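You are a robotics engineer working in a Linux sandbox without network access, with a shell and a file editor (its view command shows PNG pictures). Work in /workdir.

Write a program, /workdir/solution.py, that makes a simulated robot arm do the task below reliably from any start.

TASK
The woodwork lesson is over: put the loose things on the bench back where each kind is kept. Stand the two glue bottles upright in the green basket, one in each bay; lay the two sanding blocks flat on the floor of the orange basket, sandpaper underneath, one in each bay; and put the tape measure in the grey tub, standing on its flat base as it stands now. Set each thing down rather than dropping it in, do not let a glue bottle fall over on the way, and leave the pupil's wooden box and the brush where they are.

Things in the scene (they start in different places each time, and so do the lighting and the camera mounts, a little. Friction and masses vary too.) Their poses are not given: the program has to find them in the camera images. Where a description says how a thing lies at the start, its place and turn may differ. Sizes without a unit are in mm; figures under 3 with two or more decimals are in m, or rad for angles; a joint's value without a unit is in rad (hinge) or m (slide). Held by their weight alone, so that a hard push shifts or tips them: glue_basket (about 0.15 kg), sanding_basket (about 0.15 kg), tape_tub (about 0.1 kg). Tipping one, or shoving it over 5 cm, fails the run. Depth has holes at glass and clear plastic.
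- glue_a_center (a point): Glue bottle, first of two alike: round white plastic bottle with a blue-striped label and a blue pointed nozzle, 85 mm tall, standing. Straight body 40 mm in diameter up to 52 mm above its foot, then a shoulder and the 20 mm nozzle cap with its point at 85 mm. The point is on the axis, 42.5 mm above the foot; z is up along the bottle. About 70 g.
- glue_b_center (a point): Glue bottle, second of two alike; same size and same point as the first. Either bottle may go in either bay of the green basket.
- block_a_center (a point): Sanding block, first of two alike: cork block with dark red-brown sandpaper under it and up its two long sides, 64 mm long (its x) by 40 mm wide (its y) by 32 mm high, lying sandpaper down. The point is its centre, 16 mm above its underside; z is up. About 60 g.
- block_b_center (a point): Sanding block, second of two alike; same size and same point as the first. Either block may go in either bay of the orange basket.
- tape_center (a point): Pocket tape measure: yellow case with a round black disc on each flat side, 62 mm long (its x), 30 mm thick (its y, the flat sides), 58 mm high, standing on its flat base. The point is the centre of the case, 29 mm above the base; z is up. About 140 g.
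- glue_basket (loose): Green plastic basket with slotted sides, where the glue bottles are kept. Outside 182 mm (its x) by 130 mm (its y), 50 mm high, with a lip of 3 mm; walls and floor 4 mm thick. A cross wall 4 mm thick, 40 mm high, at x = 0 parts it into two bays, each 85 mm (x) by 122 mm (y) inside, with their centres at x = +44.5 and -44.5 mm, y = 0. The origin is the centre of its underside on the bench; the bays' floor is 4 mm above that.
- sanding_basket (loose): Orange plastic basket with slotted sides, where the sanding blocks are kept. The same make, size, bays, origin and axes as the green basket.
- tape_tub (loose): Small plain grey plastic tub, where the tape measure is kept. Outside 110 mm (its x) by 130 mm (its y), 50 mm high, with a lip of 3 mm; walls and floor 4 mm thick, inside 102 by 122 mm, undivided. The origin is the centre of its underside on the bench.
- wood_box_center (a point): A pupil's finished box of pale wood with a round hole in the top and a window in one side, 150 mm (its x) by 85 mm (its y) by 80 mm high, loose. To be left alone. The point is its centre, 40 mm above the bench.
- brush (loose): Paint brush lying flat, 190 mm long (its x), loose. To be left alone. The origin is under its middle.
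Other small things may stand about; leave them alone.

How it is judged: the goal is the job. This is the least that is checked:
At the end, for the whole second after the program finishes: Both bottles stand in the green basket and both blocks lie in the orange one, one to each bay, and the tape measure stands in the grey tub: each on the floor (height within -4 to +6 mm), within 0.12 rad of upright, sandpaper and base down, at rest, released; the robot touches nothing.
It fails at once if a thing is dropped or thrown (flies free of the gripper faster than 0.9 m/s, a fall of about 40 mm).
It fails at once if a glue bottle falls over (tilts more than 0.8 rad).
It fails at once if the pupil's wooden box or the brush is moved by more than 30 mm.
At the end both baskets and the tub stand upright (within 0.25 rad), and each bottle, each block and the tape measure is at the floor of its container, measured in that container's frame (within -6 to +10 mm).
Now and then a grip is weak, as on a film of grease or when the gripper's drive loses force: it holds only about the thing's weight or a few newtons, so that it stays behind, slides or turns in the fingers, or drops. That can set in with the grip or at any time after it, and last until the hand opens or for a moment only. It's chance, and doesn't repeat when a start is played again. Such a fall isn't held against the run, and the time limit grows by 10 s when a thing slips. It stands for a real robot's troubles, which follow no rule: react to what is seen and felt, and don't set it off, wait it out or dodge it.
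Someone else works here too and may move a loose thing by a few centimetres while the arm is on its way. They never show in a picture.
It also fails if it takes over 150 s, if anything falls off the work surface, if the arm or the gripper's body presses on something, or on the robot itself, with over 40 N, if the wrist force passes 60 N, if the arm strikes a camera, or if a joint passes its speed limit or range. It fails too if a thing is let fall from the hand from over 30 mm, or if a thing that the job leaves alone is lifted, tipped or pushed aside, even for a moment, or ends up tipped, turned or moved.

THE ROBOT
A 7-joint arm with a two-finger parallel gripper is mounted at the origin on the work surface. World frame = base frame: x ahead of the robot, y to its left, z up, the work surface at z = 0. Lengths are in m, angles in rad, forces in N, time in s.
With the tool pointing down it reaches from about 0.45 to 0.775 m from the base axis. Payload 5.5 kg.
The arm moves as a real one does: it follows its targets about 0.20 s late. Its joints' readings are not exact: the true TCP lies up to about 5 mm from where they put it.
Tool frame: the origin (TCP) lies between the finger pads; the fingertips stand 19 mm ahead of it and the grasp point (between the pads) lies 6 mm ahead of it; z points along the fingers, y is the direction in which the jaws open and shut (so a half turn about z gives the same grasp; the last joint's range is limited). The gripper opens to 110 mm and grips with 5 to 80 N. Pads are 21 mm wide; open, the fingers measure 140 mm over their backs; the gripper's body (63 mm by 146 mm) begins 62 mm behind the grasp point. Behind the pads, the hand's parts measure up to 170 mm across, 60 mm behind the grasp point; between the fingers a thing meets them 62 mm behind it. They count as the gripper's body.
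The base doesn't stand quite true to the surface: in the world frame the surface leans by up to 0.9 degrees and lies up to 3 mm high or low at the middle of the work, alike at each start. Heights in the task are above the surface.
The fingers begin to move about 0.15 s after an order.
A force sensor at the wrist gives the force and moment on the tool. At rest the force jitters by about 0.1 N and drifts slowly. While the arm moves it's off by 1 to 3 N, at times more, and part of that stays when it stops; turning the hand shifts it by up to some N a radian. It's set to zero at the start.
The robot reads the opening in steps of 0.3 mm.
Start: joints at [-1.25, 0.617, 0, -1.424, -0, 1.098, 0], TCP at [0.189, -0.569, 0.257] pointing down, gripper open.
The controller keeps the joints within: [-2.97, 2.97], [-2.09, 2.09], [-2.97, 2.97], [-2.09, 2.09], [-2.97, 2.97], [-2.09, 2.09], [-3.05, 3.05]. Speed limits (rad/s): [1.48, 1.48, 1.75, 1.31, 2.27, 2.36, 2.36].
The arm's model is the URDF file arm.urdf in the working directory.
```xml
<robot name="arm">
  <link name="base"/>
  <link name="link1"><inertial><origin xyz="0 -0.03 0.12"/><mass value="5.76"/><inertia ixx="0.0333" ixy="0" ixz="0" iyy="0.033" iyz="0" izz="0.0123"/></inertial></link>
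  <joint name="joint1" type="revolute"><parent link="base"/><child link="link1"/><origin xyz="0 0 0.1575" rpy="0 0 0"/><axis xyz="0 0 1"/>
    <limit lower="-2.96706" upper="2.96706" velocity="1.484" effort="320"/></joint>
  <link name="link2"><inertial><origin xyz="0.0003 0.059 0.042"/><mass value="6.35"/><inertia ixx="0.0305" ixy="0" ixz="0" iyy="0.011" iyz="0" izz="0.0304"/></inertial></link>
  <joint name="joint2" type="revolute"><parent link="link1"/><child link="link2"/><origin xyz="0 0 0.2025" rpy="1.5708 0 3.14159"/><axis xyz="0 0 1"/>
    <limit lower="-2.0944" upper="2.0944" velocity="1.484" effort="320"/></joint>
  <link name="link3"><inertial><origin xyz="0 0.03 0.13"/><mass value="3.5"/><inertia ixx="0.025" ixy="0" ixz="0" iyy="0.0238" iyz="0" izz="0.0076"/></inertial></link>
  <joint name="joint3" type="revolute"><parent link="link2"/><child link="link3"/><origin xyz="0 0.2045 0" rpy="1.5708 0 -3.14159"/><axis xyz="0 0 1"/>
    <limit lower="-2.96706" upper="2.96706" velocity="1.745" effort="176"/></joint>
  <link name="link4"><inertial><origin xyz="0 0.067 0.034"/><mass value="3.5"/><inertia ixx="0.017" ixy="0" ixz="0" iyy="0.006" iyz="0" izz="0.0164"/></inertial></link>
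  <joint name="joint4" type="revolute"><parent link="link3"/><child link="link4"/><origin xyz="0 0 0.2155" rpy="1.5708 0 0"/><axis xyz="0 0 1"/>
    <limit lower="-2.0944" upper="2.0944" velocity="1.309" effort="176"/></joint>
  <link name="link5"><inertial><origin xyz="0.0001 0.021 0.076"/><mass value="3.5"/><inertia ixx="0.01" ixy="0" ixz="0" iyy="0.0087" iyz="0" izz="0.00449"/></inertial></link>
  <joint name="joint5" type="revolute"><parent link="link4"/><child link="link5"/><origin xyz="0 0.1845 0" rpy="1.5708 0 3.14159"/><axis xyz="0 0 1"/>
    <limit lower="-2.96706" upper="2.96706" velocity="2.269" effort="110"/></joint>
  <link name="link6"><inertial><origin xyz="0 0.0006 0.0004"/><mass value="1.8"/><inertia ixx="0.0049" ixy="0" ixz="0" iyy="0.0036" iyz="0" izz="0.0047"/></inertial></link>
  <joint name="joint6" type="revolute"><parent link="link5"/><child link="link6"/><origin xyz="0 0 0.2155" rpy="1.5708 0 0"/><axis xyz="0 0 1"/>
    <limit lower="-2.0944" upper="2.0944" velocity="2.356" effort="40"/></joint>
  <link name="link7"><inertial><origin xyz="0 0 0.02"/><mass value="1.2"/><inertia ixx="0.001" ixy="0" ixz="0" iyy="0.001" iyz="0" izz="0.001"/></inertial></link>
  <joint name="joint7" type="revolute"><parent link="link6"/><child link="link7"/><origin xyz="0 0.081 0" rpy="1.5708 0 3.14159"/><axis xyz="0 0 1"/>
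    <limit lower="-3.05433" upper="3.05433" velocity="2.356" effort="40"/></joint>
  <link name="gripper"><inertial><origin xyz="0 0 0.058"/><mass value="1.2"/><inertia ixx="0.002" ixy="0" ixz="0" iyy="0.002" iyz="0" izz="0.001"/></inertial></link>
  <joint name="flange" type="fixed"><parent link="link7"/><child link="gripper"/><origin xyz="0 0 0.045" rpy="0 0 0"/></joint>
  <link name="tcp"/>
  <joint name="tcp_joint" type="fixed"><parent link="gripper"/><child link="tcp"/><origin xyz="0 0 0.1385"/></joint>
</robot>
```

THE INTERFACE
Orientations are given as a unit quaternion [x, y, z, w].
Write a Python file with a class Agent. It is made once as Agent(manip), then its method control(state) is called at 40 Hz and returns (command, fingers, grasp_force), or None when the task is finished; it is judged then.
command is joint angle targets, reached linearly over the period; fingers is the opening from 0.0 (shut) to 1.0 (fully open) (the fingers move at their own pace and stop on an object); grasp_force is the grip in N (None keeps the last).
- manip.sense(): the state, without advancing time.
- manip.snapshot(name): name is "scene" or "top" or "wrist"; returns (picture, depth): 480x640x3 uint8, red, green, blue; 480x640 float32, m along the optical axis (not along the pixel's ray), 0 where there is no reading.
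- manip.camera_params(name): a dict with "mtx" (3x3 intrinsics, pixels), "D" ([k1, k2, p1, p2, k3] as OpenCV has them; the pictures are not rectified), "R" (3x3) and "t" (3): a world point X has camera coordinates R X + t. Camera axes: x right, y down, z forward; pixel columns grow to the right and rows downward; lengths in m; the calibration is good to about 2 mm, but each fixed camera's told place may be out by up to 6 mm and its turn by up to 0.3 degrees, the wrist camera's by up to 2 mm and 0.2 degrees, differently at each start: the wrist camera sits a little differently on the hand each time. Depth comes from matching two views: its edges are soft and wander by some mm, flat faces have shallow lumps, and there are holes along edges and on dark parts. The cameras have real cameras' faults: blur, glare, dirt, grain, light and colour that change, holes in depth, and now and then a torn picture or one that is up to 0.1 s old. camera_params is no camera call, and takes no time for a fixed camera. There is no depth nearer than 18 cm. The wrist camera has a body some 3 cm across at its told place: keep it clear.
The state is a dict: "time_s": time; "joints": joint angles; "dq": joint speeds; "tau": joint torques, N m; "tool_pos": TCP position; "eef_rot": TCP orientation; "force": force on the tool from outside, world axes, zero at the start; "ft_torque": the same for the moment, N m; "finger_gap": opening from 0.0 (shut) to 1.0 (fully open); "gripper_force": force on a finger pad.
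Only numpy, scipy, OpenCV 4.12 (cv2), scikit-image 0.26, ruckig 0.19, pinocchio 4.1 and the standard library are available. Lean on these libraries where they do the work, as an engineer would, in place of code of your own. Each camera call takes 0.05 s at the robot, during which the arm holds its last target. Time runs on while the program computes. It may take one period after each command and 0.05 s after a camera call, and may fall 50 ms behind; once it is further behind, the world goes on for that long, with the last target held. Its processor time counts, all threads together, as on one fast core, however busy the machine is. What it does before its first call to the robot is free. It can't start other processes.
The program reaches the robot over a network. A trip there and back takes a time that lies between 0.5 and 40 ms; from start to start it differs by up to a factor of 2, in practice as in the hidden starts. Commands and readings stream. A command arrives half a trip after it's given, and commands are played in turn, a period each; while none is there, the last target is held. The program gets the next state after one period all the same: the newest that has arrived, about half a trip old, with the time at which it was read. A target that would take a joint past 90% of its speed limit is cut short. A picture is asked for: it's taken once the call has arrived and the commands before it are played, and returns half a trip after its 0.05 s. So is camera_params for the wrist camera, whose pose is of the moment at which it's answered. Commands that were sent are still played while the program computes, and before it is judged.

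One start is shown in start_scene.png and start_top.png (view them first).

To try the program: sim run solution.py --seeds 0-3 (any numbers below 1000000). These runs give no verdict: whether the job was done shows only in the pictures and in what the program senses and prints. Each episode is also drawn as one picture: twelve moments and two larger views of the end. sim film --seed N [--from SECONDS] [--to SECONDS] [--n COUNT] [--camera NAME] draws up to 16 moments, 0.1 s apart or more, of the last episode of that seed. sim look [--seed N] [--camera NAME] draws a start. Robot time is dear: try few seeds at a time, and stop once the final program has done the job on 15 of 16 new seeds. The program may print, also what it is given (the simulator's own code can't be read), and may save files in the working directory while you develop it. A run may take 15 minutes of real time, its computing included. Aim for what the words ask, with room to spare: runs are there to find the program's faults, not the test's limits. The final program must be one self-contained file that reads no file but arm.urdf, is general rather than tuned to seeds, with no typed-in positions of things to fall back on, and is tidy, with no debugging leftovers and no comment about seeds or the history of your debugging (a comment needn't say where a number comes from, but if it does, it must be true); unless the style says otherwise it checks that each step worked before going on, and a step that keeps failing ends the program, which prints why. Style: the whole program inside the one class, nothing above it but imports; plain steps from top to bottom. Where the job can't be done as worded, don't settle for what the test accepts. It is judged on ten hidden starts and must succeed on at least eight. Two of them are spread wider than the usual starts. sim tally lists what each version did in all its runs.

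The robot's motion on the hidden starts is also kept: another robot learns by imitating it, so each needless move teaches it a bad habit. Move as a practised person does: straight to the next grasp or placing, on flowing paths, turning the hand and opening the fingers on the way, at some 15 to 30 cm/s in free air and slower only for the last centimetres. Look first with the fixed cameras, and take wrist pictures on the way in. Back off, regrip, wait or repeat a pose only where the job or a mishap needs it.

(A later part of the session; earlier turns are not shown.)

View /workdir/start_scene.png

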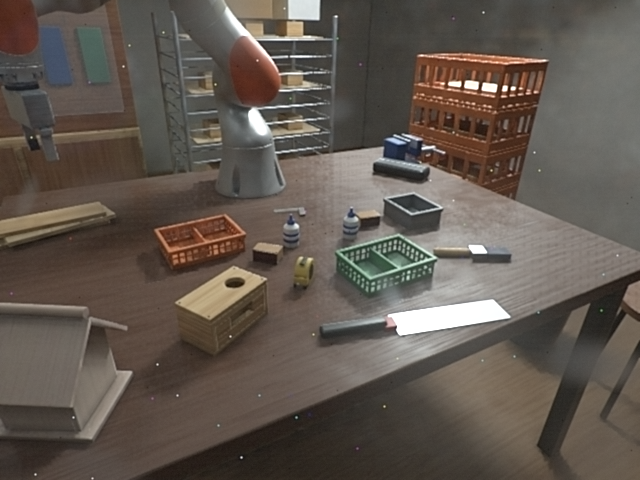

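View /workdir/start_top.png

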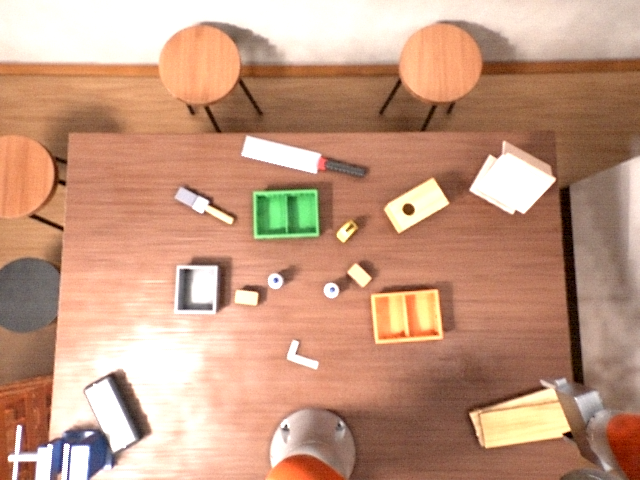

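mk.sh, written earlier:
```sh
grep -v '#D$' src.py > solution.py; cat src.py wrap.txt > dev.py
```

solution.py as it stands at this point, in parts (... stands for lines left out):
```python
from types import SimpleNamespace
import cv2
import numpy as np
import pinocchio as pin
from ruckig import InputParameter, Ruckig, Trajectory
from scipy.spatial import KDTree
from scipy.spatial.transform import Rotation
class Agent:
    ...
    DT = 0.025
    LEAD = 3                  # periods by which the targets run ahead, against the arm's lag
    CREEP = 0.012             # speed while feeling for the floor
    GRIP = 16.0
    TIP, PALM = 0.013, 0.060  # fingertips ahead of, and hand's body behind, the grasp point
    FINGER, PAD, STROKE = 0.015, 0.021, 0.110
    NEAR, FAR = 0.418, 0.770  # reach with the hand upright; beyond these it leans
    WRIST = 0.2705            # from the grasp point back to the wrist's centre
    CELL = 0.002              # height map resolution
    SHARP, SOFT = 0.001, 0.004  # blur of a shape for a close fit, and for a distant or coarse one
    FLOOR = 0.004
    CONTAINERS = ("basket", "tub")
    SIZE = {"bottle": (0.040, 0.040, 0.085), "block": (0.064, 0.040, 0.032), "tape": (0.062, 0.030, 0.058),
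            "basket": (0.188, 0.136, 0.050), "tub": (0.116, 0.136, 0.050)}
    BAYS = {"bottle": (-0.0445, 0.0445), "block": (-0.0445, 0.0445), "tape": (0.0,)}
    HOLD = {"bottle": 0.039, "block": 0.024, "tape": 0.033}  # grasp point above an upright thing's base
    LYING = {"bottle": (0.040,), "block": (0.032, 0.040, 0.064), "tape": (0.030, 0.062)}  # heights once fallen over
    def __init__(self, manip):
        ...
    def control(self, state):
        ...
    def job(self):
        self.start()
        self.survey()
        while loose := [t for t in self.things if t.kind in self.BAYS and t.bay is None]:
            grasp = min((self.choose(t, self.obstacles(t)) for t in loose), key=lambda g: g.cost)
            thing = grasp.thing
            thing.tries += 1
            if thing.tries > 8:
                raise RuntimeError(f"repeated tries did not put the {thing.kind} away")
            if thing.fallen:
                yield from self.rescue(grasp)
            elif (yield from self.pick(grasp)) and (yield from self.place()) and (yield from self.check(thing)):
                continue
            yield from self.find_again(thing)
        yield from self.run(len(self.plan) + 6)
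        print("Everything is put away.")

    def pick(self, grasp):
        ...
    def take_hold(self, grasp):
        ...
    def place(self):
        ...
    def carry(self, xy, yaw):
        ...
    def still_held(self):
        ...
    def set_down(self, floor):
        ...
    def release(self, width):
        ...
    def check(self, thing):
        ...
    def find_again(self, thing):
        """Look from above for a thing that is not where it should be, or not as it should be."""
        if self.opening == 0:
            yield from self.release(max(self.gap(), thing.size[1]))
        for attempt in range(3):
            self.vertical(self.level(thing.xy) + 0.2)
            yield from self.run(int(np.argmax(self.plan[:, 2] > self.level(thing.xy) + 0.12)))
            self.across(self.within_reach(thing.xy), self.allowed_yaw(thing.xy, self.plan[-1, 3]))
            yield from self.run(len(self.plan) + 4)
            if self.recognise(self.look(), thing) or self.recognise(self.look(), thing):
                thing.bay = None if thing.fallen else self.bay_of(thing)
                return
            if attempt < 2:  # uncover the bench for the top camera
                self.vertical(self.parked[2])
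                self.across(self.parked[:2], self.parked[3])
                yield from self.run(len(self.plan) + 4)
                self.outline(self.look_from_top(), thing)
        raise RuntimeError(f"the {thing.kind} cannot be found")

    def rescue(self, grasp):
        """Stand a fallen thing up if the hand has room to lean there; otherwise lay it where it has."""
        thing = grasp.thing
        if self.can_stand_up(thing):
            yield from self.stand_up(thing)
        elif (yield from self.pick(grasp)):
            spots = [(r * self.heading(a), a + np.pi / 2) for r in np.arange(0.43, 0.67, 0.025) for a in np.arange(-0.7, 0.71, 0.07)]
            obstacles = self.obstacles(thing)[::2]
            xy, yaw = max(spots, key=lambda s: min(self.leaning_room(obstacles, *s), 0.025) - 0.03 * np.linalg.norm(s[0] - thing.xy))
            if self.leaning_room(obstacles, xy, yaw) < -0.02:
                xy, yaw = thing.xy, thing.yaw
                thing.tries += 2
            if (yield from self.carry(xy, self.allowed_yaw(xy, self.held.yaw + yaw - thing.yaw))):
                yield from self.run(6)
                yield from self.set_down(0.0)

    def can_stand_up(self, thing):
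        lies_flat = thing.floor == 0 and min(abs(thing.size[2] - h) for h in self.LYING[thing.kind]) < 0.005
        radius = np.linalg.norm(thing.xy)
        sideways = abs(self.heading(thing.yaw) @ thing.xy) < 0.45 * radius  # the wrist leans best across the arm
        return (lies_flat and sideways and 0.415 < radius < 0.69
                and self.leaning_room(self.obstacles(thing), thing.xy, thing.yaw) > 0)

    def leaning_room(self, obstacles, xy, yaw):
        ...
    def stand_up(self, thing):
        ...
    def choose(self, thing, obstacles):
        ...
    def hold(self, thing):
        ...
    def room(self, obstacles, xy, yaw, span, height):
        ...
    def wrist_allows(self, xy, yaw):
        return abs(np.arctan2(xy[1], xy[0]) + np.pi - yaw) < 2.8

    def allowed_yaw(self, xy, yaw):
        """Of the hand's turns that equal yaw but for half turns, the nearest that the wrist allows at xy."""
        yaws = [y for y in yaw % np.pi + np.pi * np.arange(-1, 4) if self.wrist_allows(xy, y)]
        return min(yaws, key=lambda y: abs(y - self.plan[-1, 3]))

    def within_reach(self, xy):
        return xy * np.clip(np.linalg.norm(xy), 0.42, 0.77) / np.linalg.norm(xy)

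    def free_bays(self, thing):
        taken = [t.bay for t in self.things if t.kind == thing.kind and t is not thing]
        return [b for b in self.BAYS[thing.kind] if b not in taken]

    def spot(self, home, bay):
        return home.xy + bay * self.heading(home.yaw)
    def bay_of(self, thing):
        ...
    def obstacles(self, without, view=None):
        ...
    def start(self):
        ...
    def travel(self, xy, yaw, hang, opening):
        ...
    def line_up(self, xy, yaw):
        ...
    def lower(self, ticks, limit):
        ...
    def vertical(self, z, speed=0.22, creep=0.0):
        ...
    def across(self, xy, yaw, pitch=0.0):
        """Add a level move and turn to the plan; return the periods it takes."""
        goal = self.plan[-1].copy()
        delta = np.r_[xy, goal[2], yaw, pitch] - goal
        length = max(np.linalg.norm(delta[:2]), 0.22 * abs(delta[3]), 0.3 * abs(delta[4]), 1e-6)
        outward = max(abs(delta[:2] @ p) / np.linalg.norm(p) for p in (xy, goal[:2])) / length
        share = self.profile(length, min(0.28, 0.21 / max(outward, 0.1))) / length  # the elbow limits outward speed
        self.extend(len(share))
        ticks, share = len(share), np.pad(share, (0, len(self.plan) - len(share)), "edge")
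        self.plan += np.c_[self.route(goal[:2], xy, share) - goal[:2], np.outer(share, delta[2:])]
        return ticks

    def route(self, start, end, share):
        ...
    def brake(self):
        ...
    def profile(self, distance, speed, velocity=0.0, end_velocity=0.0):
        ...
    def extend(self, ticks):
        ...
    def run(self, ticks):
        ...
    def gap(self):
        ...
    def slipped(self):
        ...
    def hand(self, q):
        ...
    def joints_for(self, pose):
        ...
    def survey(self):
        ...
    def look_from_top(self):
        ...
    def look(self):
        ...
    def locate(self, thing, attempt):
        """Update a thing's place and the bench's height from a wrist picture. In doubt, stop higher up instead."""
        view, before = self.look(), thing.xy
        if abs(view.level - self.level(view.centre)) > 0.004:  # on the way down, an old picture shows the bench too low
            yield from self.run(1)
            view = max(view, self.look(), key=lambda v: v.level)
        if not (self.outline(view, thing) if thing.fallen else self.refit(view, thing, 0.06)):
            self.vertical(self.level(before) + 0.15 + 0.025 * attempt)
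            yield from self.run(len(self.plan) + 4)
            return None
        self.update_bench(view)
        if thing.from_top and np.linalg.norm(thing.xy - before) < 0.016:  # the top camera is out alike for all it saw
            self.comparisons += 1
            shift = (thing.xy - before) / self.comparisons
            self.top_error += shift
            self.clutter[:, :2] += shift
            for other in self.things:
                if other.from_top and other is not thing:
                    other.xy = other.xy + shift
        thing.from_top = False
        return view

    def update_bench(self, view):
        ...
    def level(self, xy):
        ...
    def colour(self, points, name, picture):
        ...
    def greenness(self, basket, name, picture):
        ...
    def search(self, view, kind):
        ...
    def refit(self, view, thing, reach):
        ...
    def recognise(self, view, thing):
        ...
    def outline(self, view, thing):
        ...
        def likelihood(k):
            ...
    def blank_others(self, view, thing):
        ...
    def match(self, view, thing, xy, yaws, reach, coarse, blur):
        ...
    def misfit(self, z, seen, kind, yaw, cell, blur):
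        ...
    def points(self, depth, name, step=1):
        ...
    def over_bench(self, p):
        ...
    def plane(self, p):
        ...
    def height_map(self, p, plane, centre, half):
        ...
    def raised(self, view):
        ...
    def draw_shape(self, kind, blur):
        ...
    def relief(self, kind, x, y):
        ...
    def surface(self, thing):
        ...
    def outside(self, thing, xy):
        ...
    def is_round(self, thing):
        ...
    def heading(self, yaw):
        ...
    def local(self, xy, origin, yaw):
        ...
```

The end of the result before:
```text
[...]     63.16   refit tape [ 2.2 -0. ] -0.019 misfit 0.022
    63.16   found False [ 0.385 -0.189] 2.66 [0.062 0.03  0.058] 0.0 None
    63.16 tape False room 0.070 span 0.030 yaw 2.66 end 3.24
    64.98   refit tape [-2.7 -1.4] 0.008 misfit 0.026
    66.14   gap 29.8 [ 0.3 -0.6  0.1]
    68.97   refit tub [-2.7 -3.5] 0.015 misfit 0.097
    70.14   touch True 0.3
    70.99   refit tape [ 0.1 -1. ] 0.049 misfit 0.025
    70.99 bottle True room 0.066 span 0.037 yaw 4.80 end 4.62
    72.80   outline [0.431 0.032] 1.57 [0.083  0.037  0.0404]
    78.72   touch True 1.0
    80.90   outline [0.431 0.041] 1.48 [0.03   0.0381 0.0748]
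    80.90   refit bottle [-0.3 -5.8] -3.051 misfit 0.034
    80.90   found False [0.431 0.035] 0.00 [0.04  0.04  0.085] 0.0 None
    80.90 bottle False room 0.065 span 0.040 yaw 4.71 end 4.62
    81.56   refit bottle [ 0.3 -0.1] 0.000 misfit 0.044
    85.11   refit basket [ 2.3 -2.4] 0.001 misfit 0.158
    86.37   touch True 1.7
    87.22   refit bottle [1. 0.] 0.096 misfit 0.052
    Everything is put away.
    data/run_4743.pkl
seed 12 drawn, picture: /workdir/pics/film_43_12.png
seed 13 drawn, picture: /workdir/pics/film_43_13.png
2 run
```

```bash
cd /workdir; python3 - <<'E'
s=open('src.py').read()
def rep(a,b):
    global s
    assert s.count(a)==1,a
    s=s.replace(a,b)
rep('''            if thing.fallen:
                yield from self.rescue(grasp)
            elif (yield from self.pick(grasp)) and (yield from self.place()) and (yield from self.check(thing)):
                continue
''','''            if self.can_stand_up(thing):
                yield from self.stand_up(thing)
            elif (yield from self.pick(grasp)):
                if thing.fallen:
                    yield from self.lay_out(thing)
                elif (yield from self.place()) and (yield from self.check(thing)):
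                    continue
''')
a=s.index("    def rescue(");b=s.index("    def can_stand_up")
s=s[:a]+'''    def lay_out(self, thing):
        """Lay a held, fallen thing down where the hand has room to stand it up."""
        obstacles = self.obstacles(thing)[::2]
        spots = [(r * self.heading(a), a + np.pi / 2) for r in np.arange(0.44, 0.67, 0.025) for a in np.arange(-0.7, 0.71, 0.07)]
        xy, yaw = max(spots, key=lambda s: min(self.leaning_room(obstacles, *s), 0.025) - 0.03 * np.linalg.norm(s[0] - thing.xy))
        if self.leaning_room(obstacles, xy, yaw) < -0.02:
            print(f"There is no room to stand the {thing.kind} up.")
            xy, yaw = thing.xy, thing.yaw
            thing.tries += 2
        if (yield from self.carry(xy, self.allowed_yaw(xy, self.held.yaw + yaw - thing.yaw))):
            yield from self.set_down(0.0)

'''+s[b:]
rep("return (lies_flat and sideways","return (thing.fallen and lies_flat and sideways")
rep("(self.outline(view, thing) if thing.fallen else","(self.recognise(view, thing) if thing.fallen else")
rep("0.3 * abs(delta[4])","0.4 * abs(delta[4])")
rep('''            self.vertical(self.level(thing.xy) + 0.2)
''','''            self.vertical(self.level(thing.xy) + 0.19)
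''')
rep("self.within_reach(thing.xy)","thing.xy")
a=s.index("    def within_reach(");b=s.index("    def free_bays")
s=s[:a]+s[b:]
open('src.py','w').write(s)
w=open('wrap.txt').read().replace("s.pics.append((s.looked,v,None))","s.pics.append((s.looked,v,None)); s.pics=s.pics[-18:]")
open('wrap.txt','w').write(w)
E
cat > flip.txt <<'E'

Rec=Agent
class Agent(Rec):
    fake=None; n=0; t0=None; did=False
    def survey(s):
        Rec.survey(s); s.fake=b=s.things[-1]; b.fallen=True; b.size=(.04,.064,.032); b.yaw+=np.pi/2
    def recognise(s,v,t):
        return s.outline(v,t) if t is s.fake else Rec.recognise(s,v,t)
    def stand_up(s,t):
        yield from Rec.stand_up(s,t); s.fake=None
    def control(s,st):
        c=Rec.control(s,st)
        if c is None: return c
        if s.held and s.held.thing.kind=='bottle' and not s.did:
            s.t0=s.t0 or st['time_s']
            if st['time_s']-s.t0>0.2: s.did=True; s.n=3; s.note('SLIDE')
        if s.n>0:
            s.n-=1; return c[0],0.40,c[2]
        return c
E
sh mk.sh; cat dev.py flip.txt > flipt.py; sim run flipt.py --seeds 14-15 > o.txt; grep -vE "level|  room|WEAK" o.txt
```

```text
seed 14: ran (89.73 s, 0.46 s of it while the program computed)
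  peaks (forces smoothed over 0.04 s; joint_speed as a share of its limit): {'wrist_N': 26.33, 'joint_speed': 0.72}
  printed:
    0.00 [('basket', [0.413, -0.309], 1.72, 0.13), ('basket', [0.602, -0.062], 1.65, 0.11), ('tub', [0.573, 0.334], 1.4, 0.15), ('bottle', [0.417, -0.135], 0.0, 0.04), ('bottle', [0.456, -0.075], 0.0, 0.06), ('tape', [0.428, 0.196], 0.25, 0.05), ('block', [0.407, 0.092], 2.11, 0.04), ('block', [0.59, 0.118], 2.66, 0.05)]
    0.00 bottle False room 0.065 span 0.040 yaw 1.89 end 1.72
    2.82   refit bottle [ 5.3 -4.1] 0.000 misfit 0.040
    3.91   gap 39.4 [-1.1  0.2  2.5]
    4.13 SLIDE
    The bottle slipped.
    4.71   slipped, gap 0.6
    5.76   refit bottle [1.5 1.2] 0.000 misfit 0.094
    5.76   outline [ 0.434 -0.141] 1.57 [0.031  0.035  0.0761]
    5.76   refit bottle [-0.9  4.6] -3.142 misfit 0.038
    5.76   found False [ 0.433 -0.136] 0.00 [0.04  0.04  0.085] 0.0 None
    5.76 bottle False room 0.065 span 0.040 yaw 1.89 end 1.72
    6.40   refit bottle [ 0.  -0.3] 0.000 misfit 0.037
    7.67   gap 39.4 [-0.4  0.6  2.1]
    9.18   refit basket [-0.1  2.3] -0.007 misfit 0.176
    10.49   touch True 0.3
    11.34   refit bottle [ 0.5 -0.5] 0.178 misfit 0.050
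    11.34 bottle False room 0.042 span 0.040 yaw 1.71 end 1.71
    12.63   refit bottle [-0.4  0.1] 0.000 misfit 0.039
    13.80   gap 39.4 [ 0.5 -0.   3.5]
    15.85   refit basket [0.4 1.4] -0.005 misfit 0.123
    17.09   touch True 1.6
    17.94   refit bottle [ 0.6 -0.2] 0.005 misfit 0.051
    17.94 block False room 0.065 span 0.040 yaw 2.11 end 1.65
    20.12   refit block [ 2.9 -0.4] 0.066 misfit 0.014
    21.41   gap 39.7 [-0.1  0.3  2. ]
    23.16   refit basket [-3.2  0.7] 0.000 misfit 0.102
    24.30   touch True 1.3
    25.07   refit block [-0.8 -0.4] 0.016 misfit 0.015
    25.07 tape False room 0.070 span 0.030 yaw 3.39 end 2.97
    27.04   refit tape [-1.4 -2. ] 0.102 misfit 0.020
    28.16   gap 30.4 [-0.3  0.6  1.4]
    29.88   refit tub [-3.3  1.7] 0.001 misfit 0.098
    30.63   touch True 7.5
    31.46   refit tape [-0.1  0.3] 0.019 misfit 0.024
    31.46 block True room 0.058 span 0.040 yaw 2.66 end 1.65
    32.83   outline [0.598 0.114] 4.35 [0.0426 0.0649 0.0327]
    34.07   gap 39.7 [-0.3 -0.1  0.3]
    36.84   touch True 0.2
    38.32   outline [0.414 0.152] 5.05 [0.0418 0.0645 0.0327]
    38.32   found True [0.414 0.152] 5.05 [0.042 0.064 0.033] 0.0 None
    38.32 block True room 0.064 span 0.042 yaw 3.48 end 4.79
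    40.13   outline [0.414 0.151] 5.08 [0.0438 0.0639 0.0327]
    42.76   gap 63.7 [0.2 0.2 0.6]
    47.33   touch True -3.1
    49.88   outline [0.419 0.141] 5.09 [0.0355 0.0634 0.0407]
    49.88   bright 105.0 118.0
    49.88   found True [0.419 0.141] 5.09 [0.036 0.063 0.041] 0.0 None
    49.88 block True room 0.067 span 0.036 yaw 3.52 end 4.79
    50.52   outline [0.42  0.142] 5.10 [0.0343 0.064  0.0407]
    50.52   bright 106.0 118.0
    53.14   gap 63.7 [0.1 0.3 1.3]
    57.69   touch True -2.8
    60.24   outline [0.427 0.129] 5.12 [0.0428 0.0651 0.0328]
    60.24   bright 106.0 119.0
    60.24   found True [0.427 0.129] 5.12 [0.043 0.065 0.033] 0.0 None
    60.24 block True room 0.064 span 0.043 yaw 3.55 end 4.79
    60.88   outline [0.427 0.13 ] 5.09 [0.043  0.0638 0.0327]
    60.88   bright 125.0 140.0
    63.50   gap 63.7 [1.8 0.8 0.9]
    68.10   touch True -3.4
    70.65   outline [0.433 0.12 ] 5.12 [0.035  0.0631 0.0409]
    70.65   bright 105.0 118.0
    70.65   found True [0.433 0.12 ] 5.12 [0.035 0.063 0.041] 0.0 None
    70.65 block True room 0.067 span 0.035 yaw 3.55 end 4.79
    71.30   outline [0.433 0.119] 5.12 [0.0338 0.0638 0.0408]
    71.30   bright 102.0 118.0
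    73.92   gap 63.7 [ 0.1 -0.1  1.1]
    78.52   touch True -3.4
    81.07   outline [0.44  0.108] 5.18 [0.043  0.0645 0.0327]
    81.07   bright 242.0 138.0
    81.07   refit block [ 0.3 -0.9] -0.045 misfit 0.017
    81.07   found False [0.44  0.107] 6.70 [0.064 0.04  0.032] 0.0 None
    81.07 block False room 0.065 span 0.040 yaw 3.56 end 4.79
    82.88   refit block [-2.5  0.7] 0.001 misfit 0.016
    84.05   gap 39.7 [-0.3  0.1  1.5]
    85.92   refit basket [ 1.1 -1.1] 0.000 misfit 0.143
    87.00   touch True 2.3
    87.78   refit block [0.2 1.8] -0.005 misfit 0.007
    Everything is put away.
    data/run_9199.pkl
seed 15: ran (94.16 s, 0.46 s of it while the program computed)
  peaks (forces smoothed over 0.04 s; joint_speed as a share of its limit): {'wrist_N': 16.73, 'joint_speed': 0.66}
  printed:
    0.00 [('basket', [0.585, 0.348], 1.4, 0.15), ('basket', [0.684, -0.091], 1.52, 0.16), ('tub', [0.366, -0.37], 1.72, 0.12), ('bottle', [0.511, -0.026], 0.0, 0.03), ('bottle', [0.605, 0.054], 0.0, 0.04), ('tape', [0.533, 0.11], 0.24, 0.03), ('block', [0.447, -0.105], 0.88, 0.02), ('block', [0.452, 0.016], 0.95, 0.04)]
    0.00 bottle False room 0.065 span 0.040 yaw 1.89 end 1.40
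    3.38   refit bottle [ 3.1 -2.2] 0.000 misfit 0.035
    4.50   gap 39.4 [-0.3  0.2  0.9]
    4.70 SLIDE
    The bottle slipped.
    5.30   slipped, gap 0.6
    6.38   refit bottle [ 3.3 -0.4] 0.000 misfit 0.053
    6.38   refit tape [2.2 2.8] 0.242 misfit 0.114
    6.38   refit block [1.  2.5] -0.016 misfit 0.023
    6.38   outline [ 0.528 -0.029] 5.11 [0.029  0.0378 0.0767]
    6.38   refit bottle [-2.9  6.3] -6.678 misfit 0.051
    6.38   found False [ 0.525 -0.023] 0.00 [0.04  0.04  0.085] 0.0 None
    6.38 bottle False room 0.064 span 0.040 yaw 1.89 end 1.40
    7.03   refit bottle [ 0.4 -0.7] 0.000 misfit 0.041
    8.34   gap 39.4 [-0.   0.1  1. ]
    10.52   refit basket [-0.7 -1.1] -0.008 misfit 0.148
    11.80   touch True 1.2
    12.70   refit bottle [ 2.  -0.2] 0.493 misfit 0.050
    12.70 bottle False room 0.065 span 0.040 yaw 1.39 end 1.39
    14.21   refit bottle [-0.2  1.1] 0.000 misfit 0.041
    15.42   gap 39.4 [-0.4 -0.3  0.8]
    17.64   refit basket [-1.1 -1. ] -0.007 misfit 0.164
    18.98   touch True 0.9
    19.88   refit bottle [ 2.  -0.7] 0.007 misfit 0.042
    19.88 tape False room 0.070 span 0.030 yaw 3.38 end 3.29
    22.06   refit tape [-1.3  1.1] 0.020 misfit 0.022
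    23.32   gap 29.8 [-0.3  0.4  1.3]
    25.99   refit tub [2.  3.4] -0.014 misfit 0.079
    27.12   touch True 1.0
    28.02   refit tape [0.5 2.1] 0.013 misfit 0.024
    28.02 block False room 0.065 span 0.040 yaw 4.01 end 4.66
    29.63   refit block [-1.7 -1.9] 0.043 misfit 0.015
    30.92   gap 39.7 [-0.8  0.1  2.7]
    32.84   refit basket [-5.3  0.2] -0.016 misfit 0.095
    33.67   touch True 7.6
    34.42   refit block [-1.9  0.5] -0.015 misfit 0.013
    34.42 block True room 0.065 span 0.040 yaw 4.09 end 4.65
    36.15   outline [0.456 0.018] 2.36 [0.0406 0.0646 0.0326]
    37.38   gap 39.7 [-0.5  0.2  2.2]
    39.91   touch True 1.0
    41.38   outline [0.464 0.035] 1.65 [0.0394 0.0636 0.0326]
    41.38   found True [0.464 0.035] 1.65 [0.039 0.064 0.033] 0.0 None
    41.38 block True room 0.065 span 0.039 yaw 3.22 end 4.65
    43.22   outline [0.466 0.033] 1.63 [0.042  0.0636 0.0325]
    45.87   gap 63.4 [-0.  -0.4  0.7]
    50.49   touch True -3.5
    53.07   outline [0.466 0.05 ] 1.57 [0.033  0.063  0.0405]
    53.07   bright 135.0 118.0
    53.07   found True [0.466 0.05 ] 1.57 [0.033 0.063 0.041] 0.0 None
    53.07 block True room 0.069 span 0.033 yaw 3.14 end 4.65
    53.73   outline [0.467 0.048] 1.62 [0.0337 0.0621 0.0406]
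    53.73   bright 135.0 119.0
    56.38   gap 63.7 [-0.2 -0.2  1.3]
    61.18   touch False -6.2
    63.78   outline [0.468 0.063] 1.65 [0.0439 0.0636 0.0327]
    63.78   bright 132.0 118.0
    63.78   found True [0.468 0.063] 1.65 [0.044 0.064 0.033] 0.0 None
    63.78 block True room 0.063 span 0.044 yaw 3.22 end 4.65
    64.44   outline [0.468 0.063] 1.65 [0.0424 0.0648 0.0326]
    64.44   bright 132.0 119.0
    67.10   gap 63.4 [-0.2  0.1  0.9]
    71.88   touch True -5.2
    74.45   outline [0.47  0.078] 1.57 [0.033  0.061  0.0405]
    74.45   bright 134.0 118.0
    74.45   found True [0.47  0.078] 1.57 [0.033 0.061 0.041] 0.0 None
    74.45 block True room 0.069 span 0.033 yaw 3.14 end 4.65
    75.22   again 0.1
    75.22   outline [0.469 0.077] 1.63 [0.0349 0.0629 0.0405]
    75.22   bright 126.0 112.0
    77.88   gap 63.7 [-0.1  0.   0.5]
    82.55   touch True -4.1
    85.12   outline [0.47  0.092] 1.65 [0.0413 0.0639 0.0325]
    85.12   bright 219.0 115.0
    85.12   refit block [-0.1  1.6] -0.023 misfit 0.017
    85.12   found False [0.47  0.094] 3.19 [0.064 0.04  0.032] 0.0 None
    85.12 block False room 0.065 span 0.040 yaw 3.19 end 4.65
    86.96   refit block [-2.9  0.9] 0.008 misfit 0.017
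    88.17   gap 39.7 [-0.3  0.5  0.5]
    90.19   refit basket [-0.  -0.6] 0.004 misfit 0.118
    91.39   touch True 0.8
    92.19   refit block [-2.   0.7] 0.015 misfit 0.012
    Everything is put away.
    data/run_9200.pkl
seed 14 drawn, picture: /workdir/pics/film_45_14.png
seed 15 drawn, picture: /workdir/pics/film_45_15.png
2 run
```

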